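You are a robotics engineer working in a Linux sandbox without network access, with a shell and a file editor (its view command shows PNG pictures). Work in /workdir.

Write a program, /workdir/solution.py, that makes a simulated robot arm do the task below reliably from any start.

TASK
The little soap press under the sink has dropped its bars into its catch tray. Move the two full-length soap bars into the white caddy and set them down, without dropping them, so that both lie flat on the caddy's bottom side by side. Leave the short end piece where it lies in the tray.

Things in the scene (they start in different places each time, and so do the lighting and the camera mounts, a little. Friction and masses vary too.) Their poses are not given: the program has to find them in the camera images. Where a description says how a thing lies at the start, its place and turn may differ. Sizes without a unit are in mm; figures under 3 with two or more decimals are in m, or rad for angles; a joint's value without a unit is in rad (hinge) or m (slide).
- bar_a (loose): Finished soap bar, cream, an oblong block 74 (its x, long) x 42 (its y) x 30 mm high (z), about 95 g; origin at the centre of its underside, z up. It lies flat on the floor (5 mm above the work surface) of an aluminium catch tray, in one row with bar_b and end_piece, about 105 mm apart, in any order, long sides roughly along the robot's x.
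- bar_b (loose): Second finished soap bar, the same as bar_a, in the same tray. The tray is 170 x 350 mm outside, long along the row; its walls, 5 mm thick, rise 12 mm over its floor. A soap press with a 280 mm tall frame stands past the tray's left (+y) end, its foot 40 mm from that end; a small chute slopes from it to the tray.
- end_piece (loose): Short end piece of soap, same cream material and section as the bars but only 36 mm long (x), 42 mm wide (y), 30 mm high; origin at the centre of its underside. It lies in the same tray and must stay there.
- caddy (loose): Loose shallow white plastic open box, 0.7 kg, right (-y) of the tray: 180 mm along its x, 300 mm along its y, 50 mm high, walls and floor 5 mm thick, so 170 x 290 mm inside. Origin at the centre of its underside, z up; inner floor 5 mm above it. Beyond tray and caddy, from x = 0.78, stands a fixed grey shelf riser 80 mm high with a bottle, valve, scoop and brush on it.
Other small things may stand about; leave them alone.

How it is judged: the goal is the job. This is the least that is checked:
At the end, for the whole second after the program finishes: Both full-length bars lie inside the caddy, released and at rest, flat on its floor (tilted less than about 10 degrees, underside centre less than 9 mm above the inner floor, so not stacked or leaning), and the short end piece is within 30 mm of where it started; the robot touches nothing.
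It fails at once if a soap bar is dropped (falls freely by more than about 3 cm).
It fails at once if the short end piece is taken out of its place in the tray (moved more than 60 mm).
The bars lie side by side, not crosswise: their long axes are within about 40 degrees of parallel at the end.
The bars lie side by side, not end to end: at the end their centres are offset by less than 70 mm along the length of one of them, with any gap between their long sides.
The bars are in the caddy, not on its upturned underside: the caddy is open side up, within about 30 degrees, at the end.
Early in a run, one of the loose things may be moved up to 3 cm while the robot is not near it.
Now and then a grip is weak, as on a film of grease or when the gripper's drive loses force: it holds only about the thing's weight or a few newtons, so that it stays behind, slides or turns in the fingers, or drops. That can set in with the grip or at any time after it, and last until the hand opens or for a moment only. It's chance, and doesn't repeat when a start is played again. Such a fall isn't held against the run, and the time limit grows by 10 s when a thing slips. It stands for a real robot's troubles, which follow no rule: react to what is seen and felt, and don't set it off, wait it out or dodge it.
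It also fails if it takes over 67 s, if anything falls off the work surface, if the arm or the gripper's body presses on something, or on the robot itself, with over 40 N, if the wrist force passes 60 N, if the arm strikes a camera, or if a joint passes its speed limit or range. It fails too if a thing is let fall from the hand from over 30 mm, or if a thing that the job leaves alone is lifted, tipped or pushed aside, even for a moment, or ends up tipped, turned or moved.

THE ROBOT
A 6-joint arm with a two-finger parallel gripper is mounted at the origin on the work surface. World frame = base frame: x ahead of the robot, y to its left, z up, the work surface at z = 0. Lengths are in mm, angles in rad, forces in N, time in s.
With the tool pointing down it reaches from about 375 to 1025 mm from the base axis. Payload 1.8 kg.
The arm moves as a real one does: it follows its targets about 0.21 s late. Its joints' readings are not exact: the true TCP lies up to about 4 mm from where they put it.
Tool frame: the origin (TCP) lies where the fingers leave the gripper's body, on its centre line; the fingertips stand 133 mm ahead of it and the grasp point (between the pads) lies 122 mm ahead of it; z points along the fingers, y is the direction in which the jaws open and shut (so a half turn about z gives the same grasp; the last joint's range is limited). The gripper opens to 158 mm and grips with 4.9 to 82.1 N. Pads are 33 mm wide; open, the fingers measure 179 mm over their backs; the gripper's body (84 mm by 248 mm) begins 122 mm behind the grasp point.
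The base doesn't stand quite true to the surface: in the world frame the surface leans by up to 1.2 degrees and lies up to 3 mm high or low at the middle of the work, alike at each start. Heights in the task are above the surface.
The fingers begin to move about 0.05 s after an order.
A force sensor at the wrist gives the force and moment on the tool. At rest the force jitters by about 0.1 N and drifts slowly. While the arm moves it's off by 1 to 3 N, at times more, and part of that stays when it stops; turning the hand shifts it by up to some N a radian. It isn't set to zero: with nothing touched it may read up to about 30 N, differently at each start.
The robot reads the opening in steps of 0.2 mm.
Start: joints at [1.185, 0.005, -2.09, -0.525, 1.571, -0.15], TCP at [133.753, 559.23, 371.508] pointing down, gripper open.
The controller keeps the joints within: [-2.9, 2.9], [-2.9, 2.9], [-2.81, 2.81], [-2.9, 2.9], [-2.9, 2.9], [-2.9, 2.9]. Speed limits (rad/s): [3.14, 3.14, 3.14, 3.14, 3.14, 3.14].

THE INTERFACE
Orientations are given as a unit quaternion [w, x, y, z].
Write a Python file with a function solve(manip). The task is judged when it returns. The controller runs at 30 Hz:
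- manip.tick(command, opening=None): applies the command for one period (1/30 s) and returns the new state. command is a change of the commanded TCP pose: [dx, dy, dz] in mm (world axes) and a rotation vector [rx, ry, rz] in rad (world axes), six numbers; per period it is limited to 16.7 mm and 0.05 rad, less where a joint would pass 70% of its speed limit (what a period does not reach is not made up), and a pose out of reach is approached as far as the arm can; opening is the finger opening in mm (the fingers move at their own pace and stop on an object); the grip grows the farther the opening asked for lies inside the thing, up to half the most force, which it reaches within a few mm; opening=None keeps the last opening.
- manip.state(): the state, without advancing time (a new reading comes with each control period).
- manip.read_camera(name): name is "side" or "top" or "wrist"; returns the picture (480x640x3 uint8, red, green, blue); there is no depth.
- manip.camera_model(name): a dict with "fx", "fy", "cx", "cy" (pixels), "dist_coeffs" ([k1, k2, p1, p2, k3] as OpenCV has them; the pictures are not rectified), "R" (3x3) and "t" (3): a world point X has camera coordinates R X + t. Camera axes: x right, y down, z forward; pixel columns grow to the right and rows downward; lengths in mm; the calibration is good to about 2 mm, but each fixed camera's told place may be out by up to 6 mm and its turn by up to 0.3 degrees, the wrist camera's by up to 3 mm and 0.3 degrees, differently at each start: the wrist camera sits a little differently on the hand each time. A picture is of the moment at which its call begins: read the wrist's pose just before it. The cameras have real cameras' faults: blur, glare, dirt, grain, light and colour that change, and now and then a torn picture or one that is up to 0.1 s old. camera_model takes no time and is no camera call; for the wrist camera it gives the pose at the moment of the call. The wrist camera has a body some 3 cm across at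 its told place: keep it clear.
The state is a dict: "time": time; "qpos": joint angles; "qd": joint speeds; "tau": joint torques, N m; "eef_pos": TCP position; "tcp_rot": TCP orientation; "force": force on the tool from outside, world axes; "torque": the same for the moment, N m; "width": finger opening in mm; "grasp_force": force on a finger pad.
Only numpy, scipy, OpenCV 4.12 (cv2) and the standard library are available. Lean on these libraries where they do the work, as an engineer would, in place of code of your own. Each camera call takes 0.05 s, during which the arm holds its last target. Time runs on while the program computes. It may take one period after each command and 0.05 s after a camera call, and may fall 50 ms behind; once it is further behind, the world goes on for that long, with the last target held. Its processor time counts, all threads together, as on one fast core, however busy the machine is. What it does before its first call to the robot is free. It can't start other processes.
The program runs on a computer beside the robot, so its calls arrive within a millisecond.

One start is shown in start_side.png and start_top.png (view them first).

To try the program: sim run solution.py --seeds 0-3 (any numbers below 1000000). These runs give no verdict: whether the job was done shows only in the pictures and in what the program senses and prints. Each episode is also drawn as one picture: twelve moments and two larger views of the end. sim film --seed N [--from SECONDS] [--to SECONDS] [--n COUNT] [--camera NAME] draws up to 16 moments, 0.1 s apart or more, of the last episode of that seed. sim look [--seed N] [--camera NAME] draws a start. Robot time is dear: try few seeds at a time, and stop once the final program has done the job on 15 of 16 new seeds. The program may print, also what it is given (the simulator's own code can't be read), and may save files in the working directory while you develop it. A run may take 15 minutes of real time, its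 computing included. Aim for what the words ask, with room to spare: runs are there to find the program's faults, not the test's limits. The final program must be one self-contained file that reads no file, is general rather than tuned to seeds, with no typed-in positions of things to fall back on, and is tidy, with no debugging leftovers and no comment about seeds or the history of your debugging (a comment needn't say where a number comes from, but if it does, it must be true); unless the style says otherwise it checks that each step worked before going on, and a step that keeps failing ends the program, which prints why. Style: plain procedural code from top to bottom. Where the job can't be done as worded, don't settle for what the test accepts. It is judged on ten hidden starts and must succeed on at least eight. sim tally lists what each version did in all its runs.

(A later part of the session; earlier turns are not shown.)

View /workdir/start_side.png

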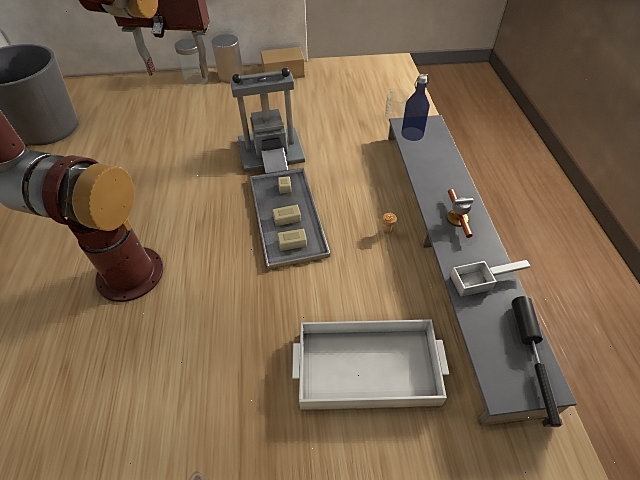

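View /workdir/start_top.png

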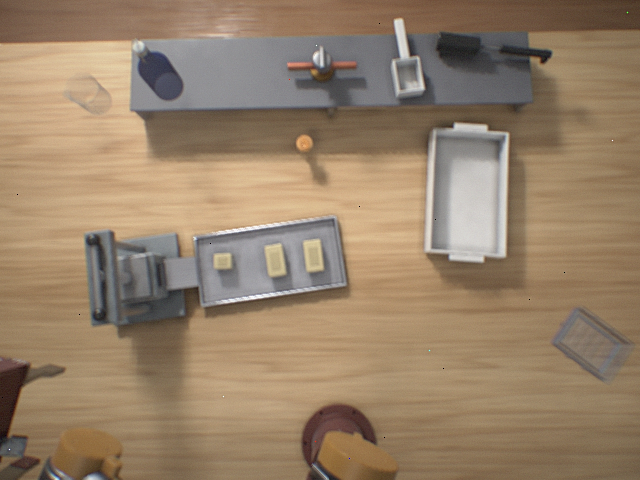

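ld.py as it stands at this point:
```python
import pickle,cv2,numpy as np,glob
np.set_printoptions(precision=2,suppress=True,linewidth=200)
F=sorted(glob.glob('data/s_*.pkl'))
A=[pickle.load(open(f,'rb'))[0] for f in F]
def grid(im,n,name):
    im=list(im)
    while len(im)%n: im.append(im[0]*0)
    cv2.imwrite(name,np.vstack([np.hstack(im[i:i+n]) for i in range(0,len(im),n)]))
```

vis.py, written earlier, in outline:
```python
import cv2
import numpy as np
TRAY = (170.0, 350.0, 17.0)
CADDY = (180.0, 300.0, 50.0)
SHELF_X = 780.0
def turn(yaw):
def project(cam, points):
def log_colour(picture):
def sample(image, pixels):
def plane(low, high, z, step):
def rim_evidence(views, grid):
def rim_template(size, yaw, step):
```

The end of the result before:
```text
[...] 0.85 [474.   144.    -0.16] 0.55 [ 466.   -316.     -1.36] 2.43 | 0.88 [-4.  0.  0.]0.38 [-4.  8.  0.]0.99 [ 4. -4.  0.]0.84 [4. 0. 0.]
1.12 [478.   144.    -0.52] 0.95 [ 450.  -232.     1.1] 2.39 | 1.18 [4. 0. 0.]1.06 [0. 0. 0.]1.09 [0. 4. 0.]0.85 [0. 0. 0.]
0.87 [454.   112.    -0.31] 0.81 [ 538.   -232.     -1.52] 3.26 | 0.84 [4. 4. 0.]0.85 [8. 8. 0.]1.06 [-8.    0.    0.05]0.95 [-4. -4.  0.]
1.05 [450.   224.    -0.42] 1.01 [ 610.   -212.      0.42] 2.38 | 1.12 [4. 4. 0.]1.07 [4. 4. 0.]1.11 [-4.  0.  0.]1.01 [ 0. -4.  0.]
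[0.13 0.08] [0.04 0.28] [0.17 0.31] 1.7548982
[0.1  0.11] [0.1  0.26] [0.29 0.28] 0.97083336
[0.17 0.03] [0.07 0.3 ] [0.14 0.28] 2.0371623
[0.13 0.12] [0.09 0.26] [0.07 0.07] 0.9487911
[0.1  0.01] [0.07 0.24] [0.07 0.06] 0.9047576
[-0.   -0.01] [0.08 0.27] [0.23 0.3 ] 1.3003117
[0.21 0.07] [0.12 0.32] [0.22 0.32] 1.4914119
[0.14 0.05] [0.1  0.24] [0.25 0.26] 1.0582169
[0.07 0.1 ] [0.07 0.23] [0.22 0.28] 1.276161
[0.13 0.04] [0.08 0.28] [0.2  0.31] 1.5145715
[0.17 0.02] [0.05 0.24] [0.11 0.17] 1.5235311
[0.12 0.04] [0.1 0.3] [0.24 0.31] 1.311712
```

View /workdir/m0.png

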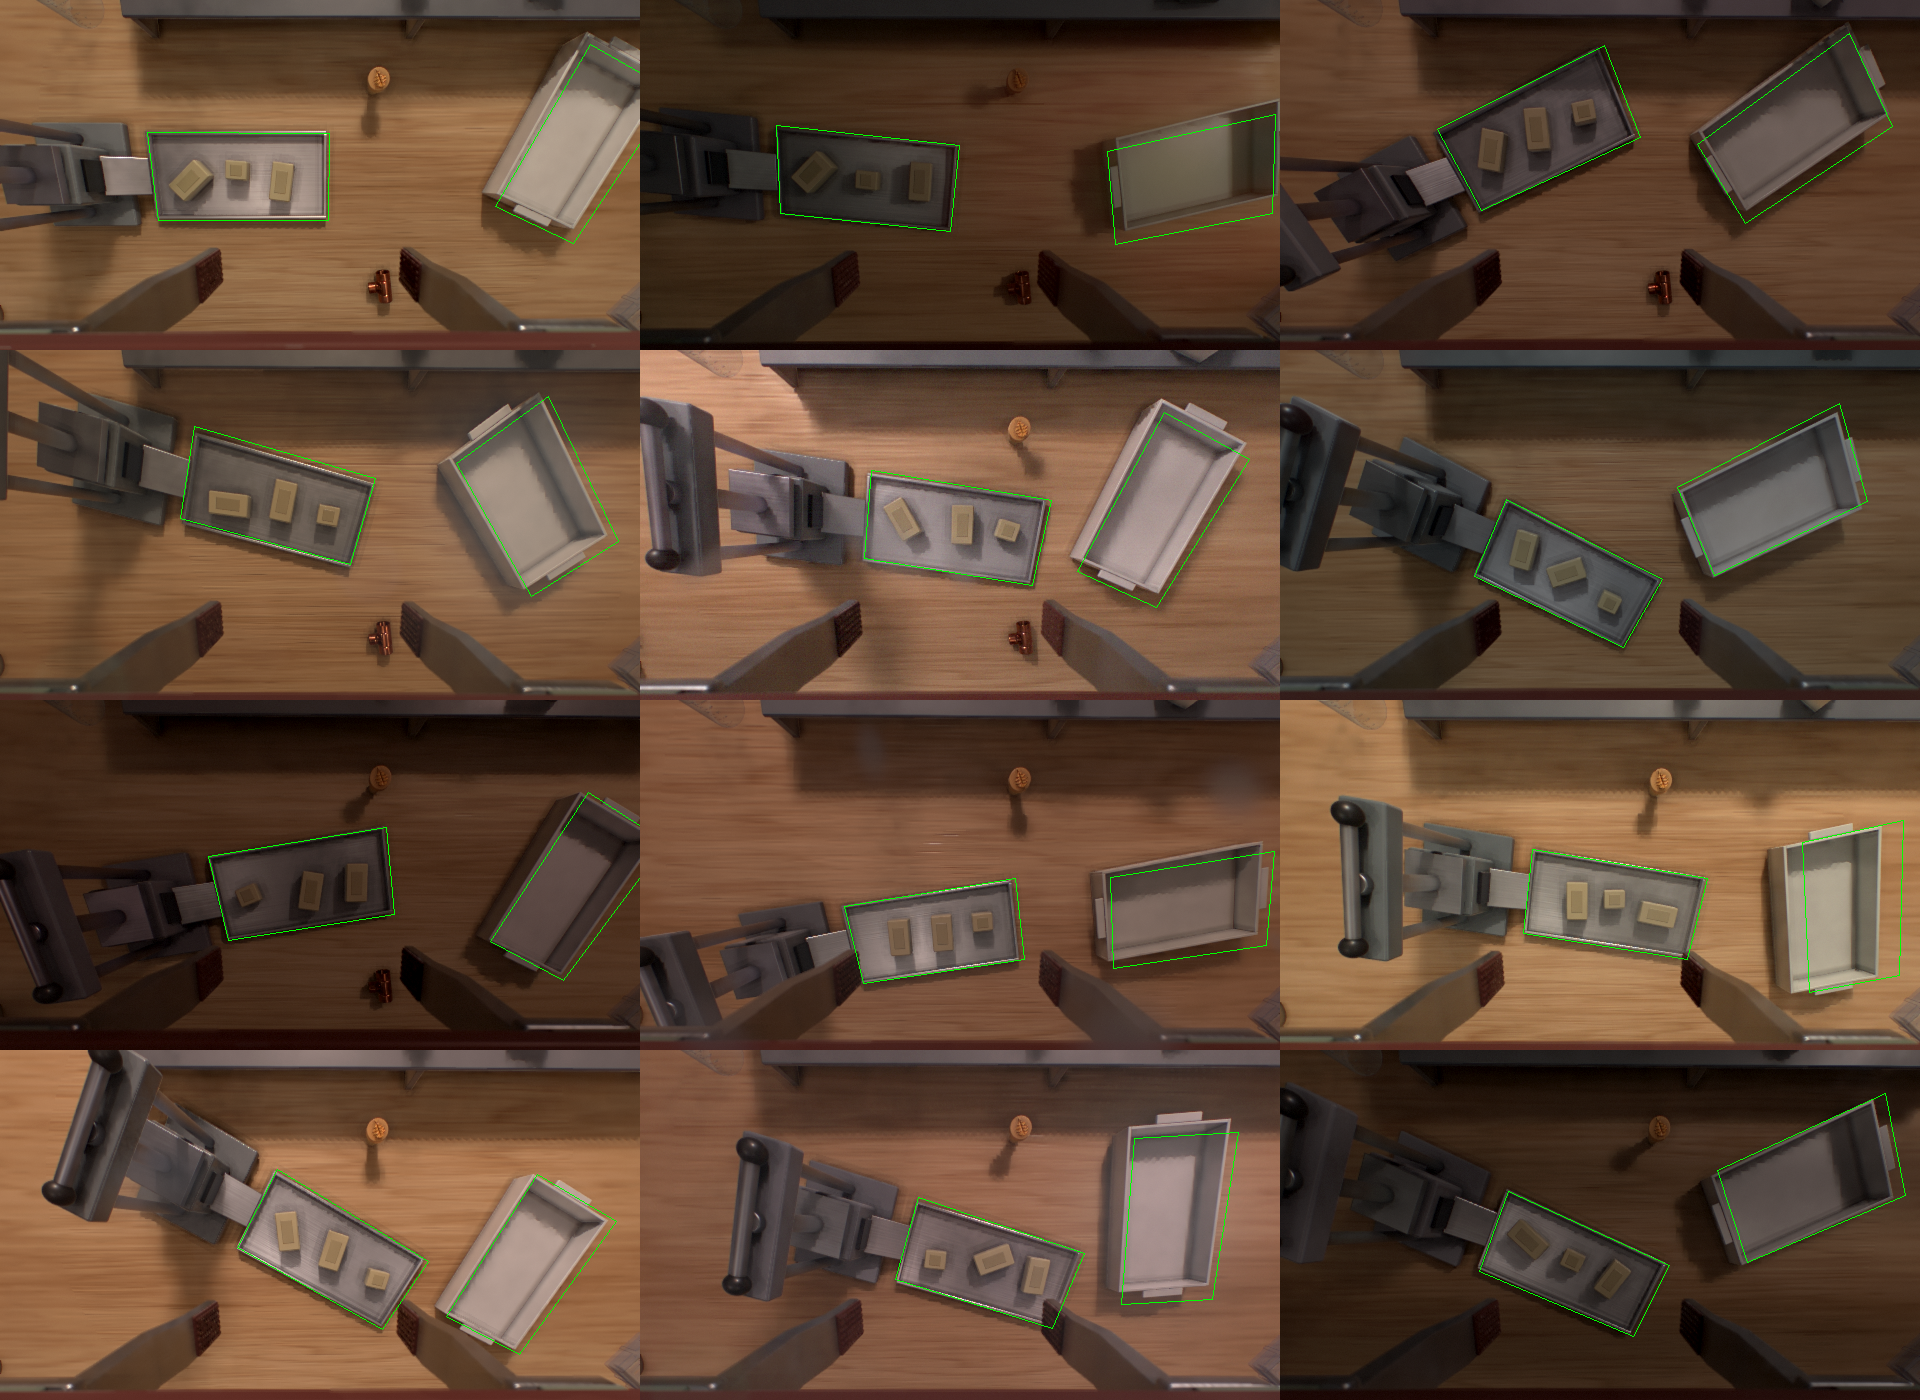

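```bash
cd /workdir; cat > t2.py <<'E'
from ld import *; from vis import *; import time
cv2.setNumThreads(1)
out=[]
for a in A:
    v=lambda *ks:[(a[k][2],log_colour(a[k][3])) for k in ks]
    t=time.time()
    s2,ca=match_box(v(0,1),CADDY,(330,-520),(720,-50),np.radians(np.arange(-90,90,5)),6.)
    print(round(s2,2),ca,round(time.time()-t,2),end=' | ')
    for ks in ((2,3),(4,),(7,),(8,),(9,),(7,8,9)):
        t=time.time()
        s,p=match_box(v(*ks),CADDY,ca[:2]-48,ca[:2]+48,ca[2]+np.radians(np.arange(-12,13,2)),3.); print(round(s,2),(p-ca)*[1,1,57.3],end=' ')
    print(round(time.time()-t,2))
    L=log_colour(a[5][3]); s=(L[...,1]-L[...,2])-1.3*(L[...,0]-L[...,1]); s-=np.median(s[:240])
    out.append((80+s*700).clip(0,255).astype(np.uint8)[:350])
grid(out,3,'m0.png')
E
python3 t2.py
```

View /workdir/m0.png

```text
0.96 [ 576.   -310.      1.13] 1.07 | 0.92 [0. 3. 2.] 0.74 [27. 12.  2.] 1.01 [27. -3.  2.] 0.53 [18.  3.  0.] 0.8 [ 21. -12.   2.] 0.65 [21. -3.  2.] 0.31
0.91 [ 522.   -268.      0.26] 0.65 | 0.97 [ 0.  3. -2.] 0.81 [24.  6. -2.] 0.79 [ 27. -15.  -2.] 0.63 [21. -3. -2.] 0.97 [ 27. -24.  -2.] 0.69 [24. -6. -2.] 0.29
1.04 [ 606.   -178.      0.61] 0.61 | 0.97 [ 0. -3.  0.] 1.04 [21.  3.  2.] 0.96 [21. -6.  0.] 0.7 [21. -9.  0.] 0.64 [ 24. -12.   0.] 0.75 [24. -9.  0.] 0.27
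1.04 [ 576.   -232.     -0.96] 0.61 | 0.96 [0. 0. 2.] 0.81 [ 6. 18.  0.] 0.96 [9. 9. 2.] 0.69 [18. 15.  0.] 0.78 [15.  9.  2.] 0.77 [12. 12.  2.] 0.3
0.97 [ 552.   -202.      1.13] 0.61 | 0.97 [0. 0. 2.] 0.85 [21.  6.  2.] 0.93 [24. -3.  2.] 0.78 [21. -3.  2.] 0.69 [24. -3.  2.] 0.79 [24. -3.  2.] 0.28
1.02 [ 594.   -148.      0.44] 0.66 | 1.01 [-3.  3.  0.] 1.05 [-15.   9.   2.] 1.02 [-12.  -3.   0.] 0.84 [-15.   0.   2.] 0.67 [-15.  -3.   0.] 0.82 [-15.   0.   0.] 0.34
0.93 [ 498.   -310.      1.13] 0.75 | 0.92 [3. 0. 0.] 0.91 [12.  9.  0.] 0.73 [-15.  12.   0.] 0.43 [-24.  15.  -2.] 0.83 [-21.   6.   0.] 0.56 [-18.  12.   0.] 0.28
0.96 [ 462.   -268.      0.17] 0.62 | 1.03 [ 3. -3.  0.] 1.08 [21. 18.  0.] 0.89 [24.  3.  0.] 0.5 [18.  6.  0.] 0.92 [18. -6.  0.] 0.69 [21.  0.  0.] 0.31
0.54 [ 468.  -316.    -1.4] 0.63 | 0.67 [0. 0. 2.] 1.05 [-6. 39.  2.] 0.82 [ 9. 33.  2.] 0.34 [-15.  33.   2.] 0.75 [-6. 24.  2.] 0.57 [-6. 30.  2.] 0.32
0.92 [ 450.   -232.      1.05] 0.63 | 1.0 [0. 0. 2.] 0.85 [ 6. 12.  2.] 0.88 [ 12. -21.   2.] 0.43 [42. 42. -6.] 0.81 [  6. -21.   2.] 0.67 [  9. -21.   2.] 0.46
0.87 [ 540.   -232.     -1.48] 0.87 | 0.83 [0. 0. 0.] 0.94 [21. 15.  0.] 1.04 [21.  6.  0.] 0.59 [24. 15. -2.] 0.87 [15.  3.  0.] 0.74 [18.  6.  0.] 0.29
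1.05 [ 612.   -214.      0.44] 0.62 | 0.99 [0. 3. 0.] 1.07 [-9. 18.  0.] 0.98 [-9.  9.  0.] 0.8 [-12.  15.   0.] 0.73 [-15.   9.   0.] 0.79 [-9.  9.  0.] 0.28
```

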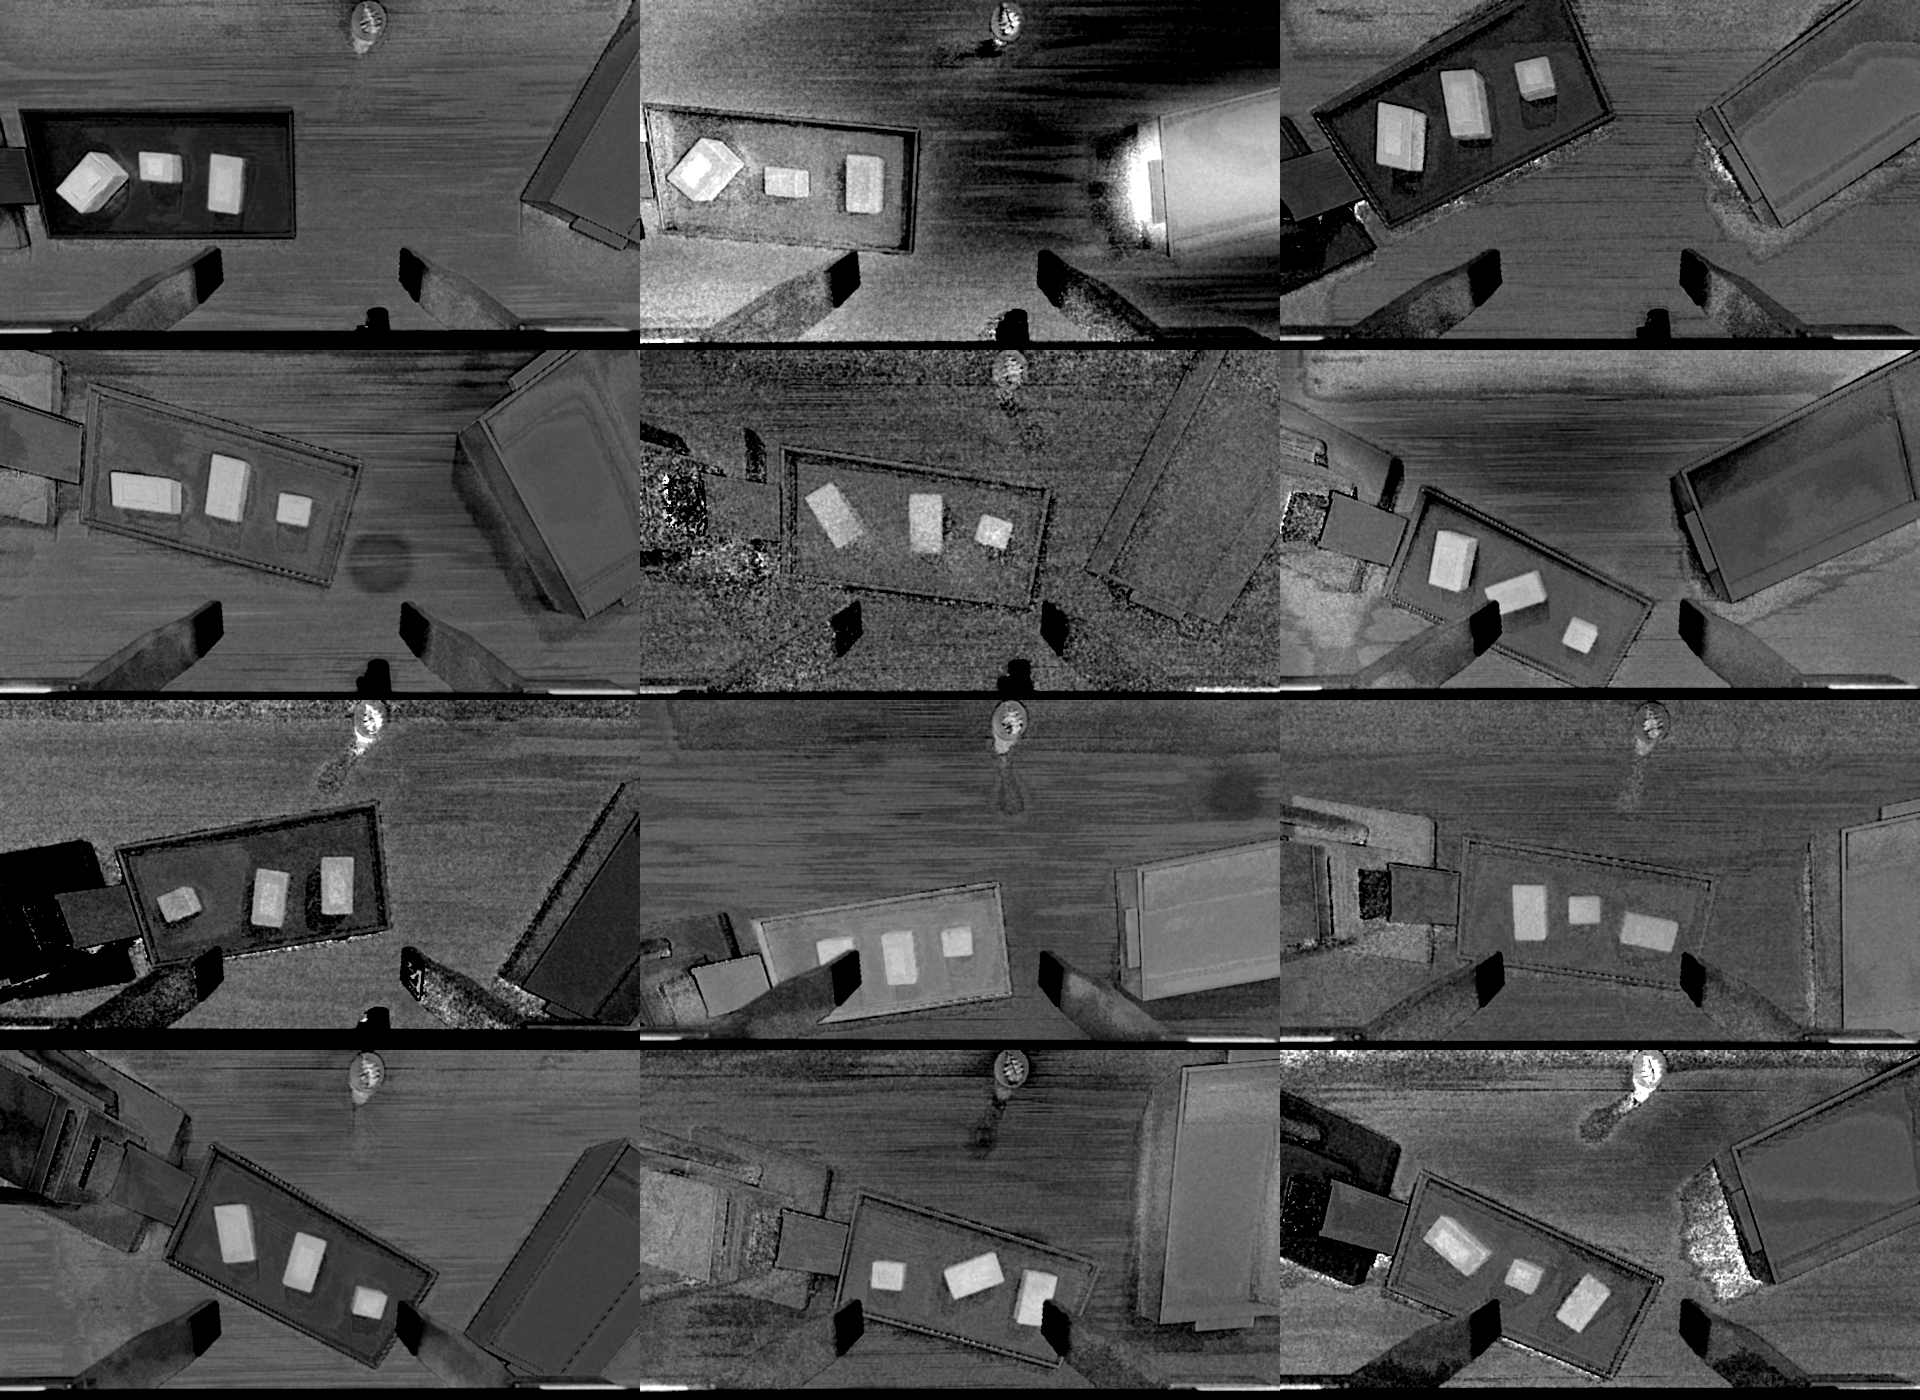

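```bash
cd /workdir; cat > solution.py <<'E'
"""Move the two full-length soap bars from the catch tray into the caddy, side by side.

The fixed cameras find tray and caddy, the wrist camera finds the soap, and heights are
found by touch.  Lengths are in mm.  A pose is [x, y, yaw]; a size is (x, y, z).
"""
import cv2
import numpy as np
from scipy.optimize import least_squares
from scipy.spatial.transform import Rotation

# The things
TRAY = (170.0, 350.0, 17.0)
CADDY = (180.0, 300.0, 50.0)
WALL = 5.0                       # thickness of their walls and floors
BAR = (74.0, 42.0, 30.0)
BAR_ON_SIDE = (74.0, 30.0, 42.0)
END_PIECE = (36.0, 42.0, 30.0)
PRESS_SETBACK = 70.0             # room for the gripper's body past the tray's left end
BAR_PITCH = 72.0                 # between the placed bars' centres: leaves room for a finger

# The robot
RATE = 30.0
FINGER_LENGTH = 133.0
FINGER = (33.0, 10.5)
BODY = (84.0, 248.0)
FULL_OPENING = 158.0
CAMERA_AHEAD = 76.0              # wrist camera from the tool's axis, along the tool's x
WRIST_CLEAR_ROWS = 320           # the gripper's body fills the wrist picture below this row
MIN_REACH = 390.0
MAX_WRIST_TURN = 2.4
TURN_SPEED = 1.3

# Heights of the fingertips
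OVER_PRESS = 340.0
LOOK_HEIGHT = 130.0
CARRY_HEIGHT = 88.0
GRIP_HEIGHT = 5.0                # above what the bar lies on
HEIGHT_DOUBT = 14.0              # lean of the surface and error of the arm together

TOUCH_FORCE = 4.0
TOUCH_SPEED = 22.0
SQUEEZE = 14.0
SOAP_CONTRAST = 0.15
TRIES = 4


class GiveUp(Exception):
    """A step kept failing; the message says which."""


# ---------------------------------------------------------------- plane geometry

def turn(yaw):
    return np.array([[np.cos(yaw), -np.sin(yaw)], [np.sin(yaw), np.cos(yaw)]])


def wrap(angle, period=np.pi):
    return (angle + period / 2) % period - period / 2


def to_local(pose, points):
    return (points - pose[:2]) @ turn(pose[2])


def shifted(pose, dx, dy):
    return np.r_[pose[:2] + turn(pose[2]) @ (dx, dy), pose[2]]


def distance(a, b):
    return np.linalg.norm(a[:2] - b[:2])


def outline(pose, size, per_side=1):
    """Points round a rectangle; its four corners by default."""
    corners = np.array([[1, 1], [-1, 1], [-1, -1], [1, -1]]) * np.array(size[:2]) / 2
    points = np.linspace(corners, np.roll(corners, -1, 0), per_side, endpoint=False)
    return points.reshape(-1, 2) @ turn(pose[2]).T + pose[:2]


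def outside_by(pose, size, points):
    """Signed distance of points from a rectangle, negative within it."""
    d = np.abs(to_local(pose, points)) - np.array(size[:2]) / 2
    return np.linalg.norm(np.maximum(d, 0), axis=-1) + np.minimum(d.max(-1), 0)


def wall_clearance(box, size, points):
    """Least distance of points from the wall of an open box, on either side of it."""
    return np.abs(outside_by(box, size, points) + WALL / 2).min() - WALL / 2


def room_in_caddy(caddy, bar_pose):
    return -outside_by(caddy, CADDY, outline(bar_pose, BAR)).max() - WALL


# ---------------------------------------------------------------- pictures

def take_view(manip, name):
    """A picture as log colour, in which shade is an offset, with its camera model."""
    camera = manip.camera_model(name)
    picture = cv2.GaussianBlur(manip.read_camera(name).astype(np.float32), (0, 0), 0.8)
    if name == "wrist":
        picture = picture[:WRIST_CLEAR_ROWS]
    return camera, np.log(picture + 6)


def project(camera, points):
    p = points @ np.asarray(camera["R"]).T + camera["t"]
    x, y = p[..., 0] / p[..., 2], p[..., 1] / p[..., 2]
    k1, k2, p1, p2, k3 = camera["dist_coeffs"]
    r2 = x * x + y * y
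    gain = 1 + r2 * (k1 + r2 * (k2 + r2 * k3))
    u = x * gain + 2 * p1 * x * y + p2 * (r2 + 2 * x * x)
    v = y * gain + 2 * p2 * x * y + p1 * (r2 + 2 * y * y)
    return np.stack([camera["fx"] * u + camera["cx"], camera["fy"] * v + camera["cy"]], -1)


def plan_grid(low, high, step):
    return np.dstack(np.meshgrid(np.arange(low[0], high[0], step), np.arange(low[1], high[1], step)))


def plan_view(view, grid, z):
    """The picture laid onto the level plane at height z, and the mask of what it covers."""
    camera, colour = view
    pixels = project(camera, np.dstack([grid, np.full(grid.shape[:2], z)])).astype(np.float32)
    covered = np.all((pixels >= 1) & (pixels < np.array(colour.shape[1::-1]) - 2), axis=2)
    return cv2.remap(colour, pixels, None, cv2.INTER_LINEAR, borderMode=cv2.BORDER_REPLICATE), covered


# ---------------------------------------------------------------- finding tray and caddy

def rim_evidence(view, grid, z):
    """Edge directions (as doubled angles) and greyness against the wood, in plan."""
    plan, covered = plan_view(view, grid, z)
    warmth = cv2.GaussianBlur(plan[..., 0] - plan[..., 2], (0, 0), 0.8)
    edges = 0
    for channel in (plan.mean(2), warmth):
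        slope = cv2.Sobel(channel, cv2.CV_32F, 1, 0) + 1j * cv2.Sobel(channel, cv2.CV_32F, 0, 1)
        noise = 3 * np.median(np.abs(slope[covered])) + 1e-3
        edges = edges + 0.5 * slope ** 2 / (np.abs(slope) ** 2 + noise ** 2)
    grey, wood = np.percentile(warmth[covered], [8, 60])
    greyness = np.clip((wood - warmth) / (wood - grey + 1e-3), 0, 1) - 0.5
    return np.dstack([edges.real, edges.imag, greyness]) * covered[..., None]


def rim_template(size, yaw, grid):
    """What rim_evidence shows for a box of this size and yaw."""
    dx, dy = np.moveaxis(np.abs(grid @ turn(yaw)) - np.array(size[:2]) / 2, 2, 0)
    d = np.maximum(dx, dy)
    rim = np.exp(-0.5 * ((d + WALL / 2) / 3) ** 2)
    rim = rim / rim.sum() * np.where(dx > dy, 1, -1)
    inner, outer = (d < -4) & (d > -24), (d > 4) & (d < 24)
    contrast = 0.5 * (inner / inner.sum() - outer / outer.sum())
    return np.dstack([rim * np.cos(2 * yaw), rim * np.sin(2 * yaw), contrast]).astype(np.float32)


def match_box(views, size, low, high, yaws, step):
    """Score (about 1 for a clear view) and pose of the best box with its centre in low..high."""
    margin = step * np.ceil((np.hypot(size[0], size[1]) / 2 + 8) / step)
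    grid = plan_grid(low - margin, high + margin, step)
    evidence = np.mean([rim_evidence(view, grid, size[2]) for view in views], 0).astype(np.float32)
    patch = plan_grid((-margin, -margin), (margin + 1, margin + 1), step)
    matches = []
    for yaw in yaws:
        response = cv2.matchTemplate(evidence, rim_template(size, yaw, patch), cv2.TM_CCORR)
        _, score, _, at = cv2.minMaxLoc(response)
        matches.append((score, np.r_[low + step * np.array(at), yaw]))
    return max(matches, key=lambda match: match[0])


def search_box(manip, name, size, low, high, max_yaw):
    """Search a part of the work surface for a box with the fixed cameras."""
    yaws = np.arange(-max_yaw, max_yaw, np.radians(5))
    for _ in range(TRIES):
        views = [take_view(manip, "top"), take_view(manip, "side")]
        score, pose = match_box(views, size, np.array(low), np.array(high), yaws, 6.0)
        if score > 0.35:
            return pose
    raise GiveUp(f"the {name} is not to be seen")


def track_box(manip, name, size, pose, span):
    """Find a box again within span of its last pose, with the wrist and side cameras."""
    yaws = pose[2] + np.radians(np.arange(-8, 9, 2))
    for _ in range(TRIES):
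        views = [take_view(manip, "wrist"), take_view(manip, "side")]
        score, found = match_box(views, size, pose[:2] - span, pose[:2] + span, yaws, 3.0)
        if score > 0.3:
            return found
    raise GiveUp(f"the {name} is no longer where it was")


# ---------------------------------------------------------------- finding soap

def silhouette(eye, pose, size, z, points):
    """How far each point of the plane at height z is covered by a block, seen from eye."""
    corners = outline(pose, size) - eye[:2]
    shadow = np.vstack([eye[:2] + corners * (eye[2] - z) / (eye[2] - height)
                        for height in (WALL, WALL + size[2])])
    hull = shadow[cv2.convexHull(shadow.astype(np.float32), returnPoints=False)[:, 0]]
    sides = np.roll(hull, -1, 0) - hull
    normals = sides[:, ::-1] * (1, -1) / (np.linalg.norm(sides, axis=1, keepdims=True) + 1e-9)
    d = (points @ normals.T - (hull * normals).sum(1)).max(-1)
    return 0.5 - 0.5 * np.tanh(d / 2)


def fit_block(eye, size, start, z, points, soap):
    """Fit a block's silhouette to the soap map; returns the misfit and the pose."""
    fit = least_squares(lambda p: silhouette(eye, start + p, size, z, points) - soap,
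                        np.zeros(3), x_scale=(1, 1, 0.03), ftol=1e-3, max_nfev=12)
    return fit.cost, start + fit.x


def find_soap(view, centre, span):
    """The pieces of soap within span of centre, as dicts of pose, size and quality."""
    step, z = 2.0, WALL + BAR[2] / 2
    eye = -np.asarray(view[0]["R"]).T @ view[0]["t"]
    grid = plan_grid(centre[:2] - span, centre[:2] + span, step)
    plan, covered = plan_view(view, grid, z)

    # In this mix of colour ratios wood and grey come out alike, and cream stands out.
    cream = (plan[..., 1] - plan[..., 2]) - 1.3 * (plan[..., 0] - plan[..., 1])
    cream = np.clip(128 + 250 * (cream - np.median(cream[covered])), 0, 255).astype(np.uint8)
    contrast = (cream.astype(np.float32) - cv2.medianBlur(cream, 75)) / 250 * covered

    pieces = []
    patch = plan_grid((-44, -44), (45, 45), step)
    yaws = np.radians(np.arange(0, 180, 15))
    kernels = [(outside_by(np.r_[0, 0, yaw], BAR, patch) < 0).astype(np.float32) for yaw in yaws]
    while len(pieces) < 4:
        soap = np.clip(contrast / SOAP_CONTRAST, 0, 1)
        peaks = [cv2.minMaxLoc(cv2.filter2D(soap, -1, k / k.sum(), borderType=cv2.BORDER_CONSTANT))
                 for k in kernels]
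        best = np.argmax([peak[1] for peak in peaks])
        _, fill, _, (column, row) = peaks[best]
        if fill < 0.25:
            break
        start = np.r_[grid[row, column], yaws[best]]
        within = outside_by(start, BAR, grid) < 0
        start[:2] = np.average(grid[within], 0, soap[within] ** 2)
        near = (outside_by(start, BAR, grid) < 14) & covered
        level = np.percentile(contrast[within], 75)
        soap = np.clip(contrast[near] / max(level, SOAP_CONTRAST / 2), 0, 1)
        guesses = [(BAR, start), (BAR_ON_SIDE, start), (END_PIECE, start),
                   (END_PIECE, start + (0, 0, np.pi / 3)), (END_PIECE, start - (0, 0, np.pi / 3))]
        fits = [(*fit_block(eye, size, pose, z, grid[near], soap), size) for size, pose in guesses]
        _, pose, size = min(fits, key=lambda fit: fit[0])
        cover = silhouette(eye, pose, size, z, grid[near])
        quality = np.sum((cover > 0.5) & (soap > 0.5)) / max(np.sum((cover > 0.5) | (soap > 0.5)), 1)
        pieces.append({"pose": pose, "size": size, "quality": quality})
        contrast[within | (silhouette(eye, pose, size, z, grid) > 0.02)] = 0
    return [piece for piece in pieces if piece["quality"] > 0.6]


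def bars_among(pieces):
    return [piece for piece in pieces if piece["size"] != END_PIECE]


def nearest(pieces, where):
    return min(pieces, key=lambda piece: distance(piece["pose"], where), default=None)


# ---------------------------------------------------------------- moving

def measured(manip):
    """The hand as [x, y, z of the fingertips, yaw], for a tool that points down."""
    state = manip.state()
    axes = Rotation.from_quat(state["tcp_rot"], scalar_first=True).as_matrix()
    return np.r_[state["eef_pos"] - np.array([0, 0, FINGER_LENGTH]), np.arctan2(axes[1, 0], axes[0, 0])]


def step(arm, change, opening=None):
    """One control period; arm["hand"] follows the commanded place of the hand."""
    arm["hand"] = arm["hand"] + change
    return arm["manip"].tick(np.r_[change[:3], 0, 0, change[3]], opening)


def wait(arm, seconds, opening=None):
    return [step(arm, np.zeros(4), opening) for _ in range(round(seconds * RATE))]


def move(arm, pose, height, speed=400.0, opening=None, holding=None):
    """Straight, smooth move.  When holding a given width, stops short if that is lost."""
    change = np.r_[pose[:2], height, pose[2]] - arm["hand"]
    length = np.linalg.norm(change[:3])
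    seconds = max(1.5 * length / speed, 1.5 * abs(change[3]) / TURN_SPEED, np.sqrt(length / 250), 0.15)
    u = np.linspace(0, 1, int(np.ceil(seconds * RATE)) + 1)
    for share in np.diff(u * u * (3 - 2 * u)):
        state = step(arm, share * change, opening)
        if holding and not holds(state, holding):
            return False
    return True


def move_up(arm, height, **options):
    return move(arm, arm["hand"][[0, 1, 3]], height, **options)


def settle(arm):
    """Wait until the arm stands at its commanded place."""
    wait(arm, 0.3)
    for _ in range(TRIES):
        for _ in range(15):
            state = step(arm, np.zeros(4))
            error = arm["hand"] - measured(arm["manip"])
            error[3] = wrap(error[3], 2 * np.pi)
            if np.linalg.norm(error[:3]) < 3 and np.abs(state["qd"]).max() < 0.04:
                return
        goal, arm["hand"] = arm["hand"], arm["hand"] - error
        move(arm, goal[[0, 1, 3]], goal[2])
    raise GiveUp(f"the arm does not reach {np.round(arm['hand'], 1)}")


def hand_pose(arm, pose):
    """Of the two half-turn twins of a pose, the nearer one that the last joint can reach."""
    bearing = np.arctan2(pose[1], pose[0])
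    yaws = bearing + wrap(pose[2] - bearing) + np.pi * np.array([-1, 0, 1])
    yaws = yaws[np.abs(yaws - bearing) < MAX_WRIST_TURN]
    return np.r_[pose[:2], yaws[np.argmin(np.abs(yaws - arm["hand"][3]))]]


def camera_over(arm, pose):
    """The pose of the hand that puts the wrist camera over a place."""
    hand = shifted(hand_pose(arm, pose), -CAMERA_AHEAD, 0)
    hand[:2] *= max(1.0, MIN_REACH / np.linalg.norm(hand[:2]))
    return hand


def touch_down(arm, lowest):
    """Creep down to a touch and take the load off again; the height of the touch, or None."""
    manip = arm["manip"]
    forces = [state["force"][2] for state in wait(arm, 0.15)]
    while arm["hand"][2] > lowest:
        forces.append(step(arm, np.array([0, 0, -TOUCH_SPEED / RATE, 0]))["force"][2])
        if forces[-1] - np.median(forces[-24:]) > TOUCH_FORCE:
            height = measured(manip)[2]
            step(arm, np.array([0, 0, height - arm["hand"][2], 0]))
            return height
    return None


def holds(state, width):
    return abs(state["width"] - width) < 5


# ---------------------------------------------------------------- picking and placing

def plan_grip(bar, others, scene):
    """The grip, across or along the bar, that leaves the fingers the most room."""
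    grips = []
    for twist, width, liking in ((0, bar["size"][1], 2), (np.pi / 2, bar["size"][0], 0)):
        pose = bar["pose"] + (0, 0, twist)
        press_room = (TRAY[1] / 2 + PRESS_SETBACK
                      - to_local(scene["tray"], outline(pose, BODY))[:, 1].max())
        for gap in (12, 9, 6, 4):
            offset = width / 2 + gap + FINGER[1] / 2
            fingers = np.vstack([outline(shifted(pose, 0, side * offset), FINGER, 8) for side in (-1, 1)])
            room = min(gap, press_room,
                       wall_clearance(scene["tray"], TRAY, fingers),
                       wall_clearance(scene["caddy"], CADDY, fingers),
                       *(outside_by(other["pose"], other["size"], fingers).min() for other in others))
            grips.append({"pose": pose, "twist": twist, "width": width, "opening": width + 2 * gap,
                          "merit": room + liking})
    return max(grips, key=lambda grip: grip["merit"])


def pick(arm, bar, others, scene):
    """Grip a bar and lift it; returns the grip, or None if that did not work."""
    grip = plan_grip(bar, others, scene)
    move(arm, hand_pose(arm, grip["pose"]), CARRY_HEIGHT, opening=grip["opening"])
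    settle(arm)
    seen = nearest(bars_among(find_soap(take_view(arm["manip"], "wrist"), bar["pose"], 90)), bar["pose"])
    if seen is None or distance(seen["pose"], bar["pose"]) > 12:
        print("the bar is not under the hand")
        return None
    move(arm, hand_pose(arm, seen["pose"] + (0, 0, grip["twist"])), WALL + bar["size"][2] + HEIGHT_DOUBT)
    settle(arm)

    floor = touch_down(arm, -HEIGHT_DOUBT - 6)
    if floor is None or floor > WALL + HEIGHT_DOUBT:
        print(f"the fingers did not find the floor beside the bar (touch at {floor})")
        return None
    move_up(arm, floor + GRIP_HEIGHT)
    wait(arm, 0.2)
    for _ in range(round(1.5 * RATE)):
        state = step(arm, np.zeros(4), grip["width"] - SQUEEZE)
        if state["grasp_force"] > 25:
            break
    state = wait(arm, 0.15)[-1]
    if holds(state, grip["width"]) and move_up(arm, CARRY_HEIGHT, speed=180, holding=grip["width"]):
        return grip
    print("the bar did not come with the hand")
    wait(arm, 0.5, grip["opening"])
    return None


def plan_place(caddy, first):
    """Where a bar is to lie: across the caddy next to its middle, or beside the first bar."""
    if first is None:
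        spots = [shifted(caddy, 0, side * BAR_PITCH / 2) for side in (-1, 1)]
        return min(spots, key=lambda spot: spot[1])
    spots = [shifted(first["pose"], 0, side * BAR_PITCH) for side in (-1, 1)]
    return min(spots, key=lambda spot: distance(spot, caddy))


def place(arm, grip, first, scene):
    """Carry the held bar to the caddy and set it down; False if it was lost on the way."""
    manip, width = arm["manip"], grip["width"]
    twist = np.array([0, 0, grip["twist"]])
    spot = plan_place(scene["caddy"], first)
    if not move(arm, hand_pose(arm, spot + twist), CARRY_HEIGHT, speed=320, holding=width):
        return False
    for _ in range(TRIES):
        settle(arm)
        scene["caddy"] = track_box(manip, "caddy", CADDY, scene["caddy"], 48)
        spot = plan_place(scene["caddy"], first)
        goal = hand_pose(arm, spot + twist)
        if not (move(arm, goal, CARRY_HEIGHT, holding=width)
                and move(arm, goal, WALL + GRIP_HEIGHT + HEIGHT_DOUBT + 14, speed=180, holding=width)):
            return False
        settle(arm)
        height = touch_down(arm, -HEIGHT_DOUBT - 6)
        if height is not None and height < WALL + GRIP_HEIGHT + HEIGHT_DOUBT + 10:
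            wait(arm, 0.25)
            wait(arm, 0.5, width + 16)
            return True
        move_up(arm, CARRY_HEIGHT, speed=180)
    raise GiveUp("the bar does not come down on the caddy's floor")


def look_round(arm, pose):
    """Rise, bring the wrist camera over a place and return the soap seen there."""
    if arm["hand"][2] < CARRY_HEIGHT:
        move_up(arm, CARRY_HEIGHT)
    move(arm, camera_over(arm, pose), LOOK_HEIGHT, opening=FULL_OPENING)
    settle(arm)
    return find_soap(take_view(arm["manip"], "wrist"), pose, 190)


def lies_well(bar, first, caddy):
    """Flat in the caddy, clear of its walls, and beside the first bar or with room for the second."""
    if bar["size"] != BAR or bar["quality"] < 0.8 or room_in_caddy(caddy, bar["pose"]) < 6:
        return False
    if first is None:
        return room_in_caddy(caddy, plan_place(caddy, bar)) > 30
    along, across = np.abs(to_local(first["pose"], bar["pose"][:2]))
    return abs(wrap(bar["pose"][2] - first["pose"][2])) < np.radians(15) and along < 22 and BAR[1] < across < 100


def transfer(arm, first, scene):
    """Bring one bar from the tray to its place, going after it if it slips; returns it as seen there."""
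    spot = scene["tray"]
    for attempt in range(TRIES + 1):
        pieces = look_round(arm, spot)
        bars = bars_among(pieces)
        if first is not None:
            again = nearest(bars, first["pose"])
            if again is not None and distance(again["pose"], first["pose"]) < 35:
                first = again
                bars = [bar for bar in bars if bar is not first]
        if attempt == 0:
            bars = [bar for bar in bars if outside_by(scene["tray"], TRAY, bar["pose"][:2]) < 0]
            bar = nearest(bars, scene["caddy"])
        else:
            bar = nearest(bars, last_place)
        if bar is None:
            print("no bar in sight")
            last_place = spot
            continue
        if lies_well(bar, first, scene["caddy"]):
            return bar
        if attempt == TRIES:
            break
        grip = pick(arm, bar, [piece for piece in pieces if piece is not bar], scene)
        if grip is not None and not place(arm, grip, first, scene):
            print("the bar slipped out of the hand")
        last_place = measured(arm["manip"])[[0, 1, 3]]
        spot = scene["tray"] if outside_by(scene["tray"], TRAY, last_place[:2]) < 0 else last_place
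    raise GiveUp("a bar could not be found or brought to its place in the caddy")


def solve(manip):
    cv2.setNumThreads(1)
    try:
        scene = {"tray": search_box(manip, "tray", TRAY, (320, -30), (730, 480), np.radians(55)),
                 "caddy": search_box(manip, "caddy", CADDY, (320, -540), (730, -30), np.radians(90))}

        # Set the tool upright, then cross over the press to the tray.
        arm = {"manip": manip, "hand": measured(manip)}
        upright = Rotation.from_euler("xz", [np.pi, arm["hand"][3]])
        actual = Rotation.from_quat(manip.state()["tcp_rot"], scalar_first=True)
        manip.tick(np.r_[0, 0, 0, (upright * actual.inv()).as_rotvec()])
        move_up(arm, OVER_PRESS)
        move(arm, camera_over(arm, scene["tray"]), OVER_PRESS)

        first = transfer(arm, None, scene)
        transfer(arm, first, scene)
        print("both bars lie side by side in the caddy")
    except GiveUp as reason:
        print("giving up:", reason)
E
cat > t3.py <<'E'
from ld import *; from solution import *; import time
cv2.setNumThreads(1)
class M:
    def __init__(s,d): s.d=d
    def camera_model(s,n): return s.d[2]
    def read_camera(s,n): return s.d[3]
def draw(im,cam,ps):
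    for p in ps:
        for z in (5,5+p['size'][2]):
            cv2.polylines(im,[(project(cam,np.c_[outline(p['pose'],p['size']),[z]*4])*16).round().astype(int)],True,(0,255,0) if z>5 else (255,0,0),1,cv2.LINE_AA,4)
if __name__=='__main__':
  out=[]
  for a in A:
    v=lambda k:take_view(M(a[k]),a[k][0])
    s,tr=match_box([v(0),v(1)],TRAY,np.r_[320,-30],np.r_[730,480],np.radians(np.arange(-55,55,5)),6.)
    t=time.time(); ps=find_soap(v(5),tr,190); t=time.time()-t
    p4=find_soap(v(4),tr,190)
    print(round(s,2),round(t,2),[(p['size'][:2],round(float(p['quality']),2),nearest(p4,p['pose'])['pose']-p['pose']) for p in ps])
    im=(a[5][3][:,:,::-1]*(110/a[5][3][:300].mean())).clip(0,255).astype(np.uint8).copy(); draw(im,a[5][2],ps); out.append(im[:330])
  grid(out,3,'m0.png')
E
python3 t3.py
```

View /workdir/m0.png

```text
1.01 1.0 [((74.0, 30.0), 0.85, array([-1.89,  9.08,  0.03])), ((74.0, 30.0), 0.89, array([-0.66,  2.87, -0.01])), ((36.0, 42.0), 0.87, array([-0.02,  2.49,  0.01]))]
0.94 0.85 [((74.0, 30.0), 0.84, array([2.38, 2.71, 0.01])), ((74.0, 30.0), 0.9, array([-0.08,  2.51, -0.02])), ((36.0, 42.0), 0.83, array([-1.09,  1.33, -0.02]))]
1.05 0.97 [((74.0, 42.0), 0.96, array([-0.43,  1.53,  0.01])), ((74.0, 30.0), 0.87, array([-0.01,  3.19, -0.02])), ((36.0, 42.0), 0.84, array([0.33, 1.25, 3.08]))]
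1.08 0.83 [((74.0, 42.0), 0.93, array([ 0.05,  3.09, -0.01])), ((74.0, 30.0), 0.9, array([0.39, 2.31, 0.01])), ((36.0, 42.0), 0.88, array([0.12, 0.81, 3.14]))]
1.01 0.85 [((74.0, 42.0), 0.86, array([-0.3 ,  0.63,  0.  ])), ((74.0, 30.0), 0.82, array([0.07, 1.11, 0.02])), ((36.0, 42.0), 0.9, array([-0.49,  1.02, -3.1 ]))]
1.04 0.84 [((74.0, 30.0), 0.9, array([-0.81,  3.64,  0.01])), ((74.0, 42.0), 0.8, array([-1.33,  0.95, -0.02])), ((36.0, 42.0), 0.86, array([-1.48,  0.82, -3.17]))]
1.16 0.79 [((74.0, 42.0), 0.92, array([-0.6 ,  0.43, -0.  ])), ((74.0, 30.0), 0.85, array([-1.24,  1.64,  0.01])), ((36.0, 42.0), 0.86, array([-0.56,  0.82,  3.15]))]
1.05 1.13 [((74.0, 30.0), 0.85, array([-3.73,  1.46, -0.04])), ((36.0, 42.0), 0.85, array([-1.96,  0.96,  0.02]))]
0.83 0.91 [((74.0, 30.0), 0.89, array([-1.45,  1.84, -0.02])), ((74.0, 42.0), 0.86, array([-1.04, -0.02,  0.01])), ((36.0, 42.0), 0.89, array([-0.61,  1.08,  3.14]))]
1.09 0.83 [((74.0, 42.0), 0.9, array([-0.73,  2.1 , -0.  ])), ((74.0, 30.0), 0.92, array([-0.25,  2.88, -0.  ])), ((36.0, 42.0), 0.83, array([-1.47,  1.28, -0.03]))]
0.92 0.85 [((74.0, 42.0), 0.9, array([-0.2 ,  1.01, -0.01])), ((74.0, 30.0), 0.77, array([-2.52, -2.63,  0.13])), ((36.0, 42.0), 0.83, array([-0.37,  0.91, -3.16]))]
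1.06 0.89 [((74.0, 42.0), 0.89, array([-1.3 ,  1.18, -0.  ])), ((74.0, 30.0), 0.87, array([-1.12,  2.64, -0.03])), ((36.0, 42.0), 0.82, array([-0.92,  0.6 , -3.13]))]
```

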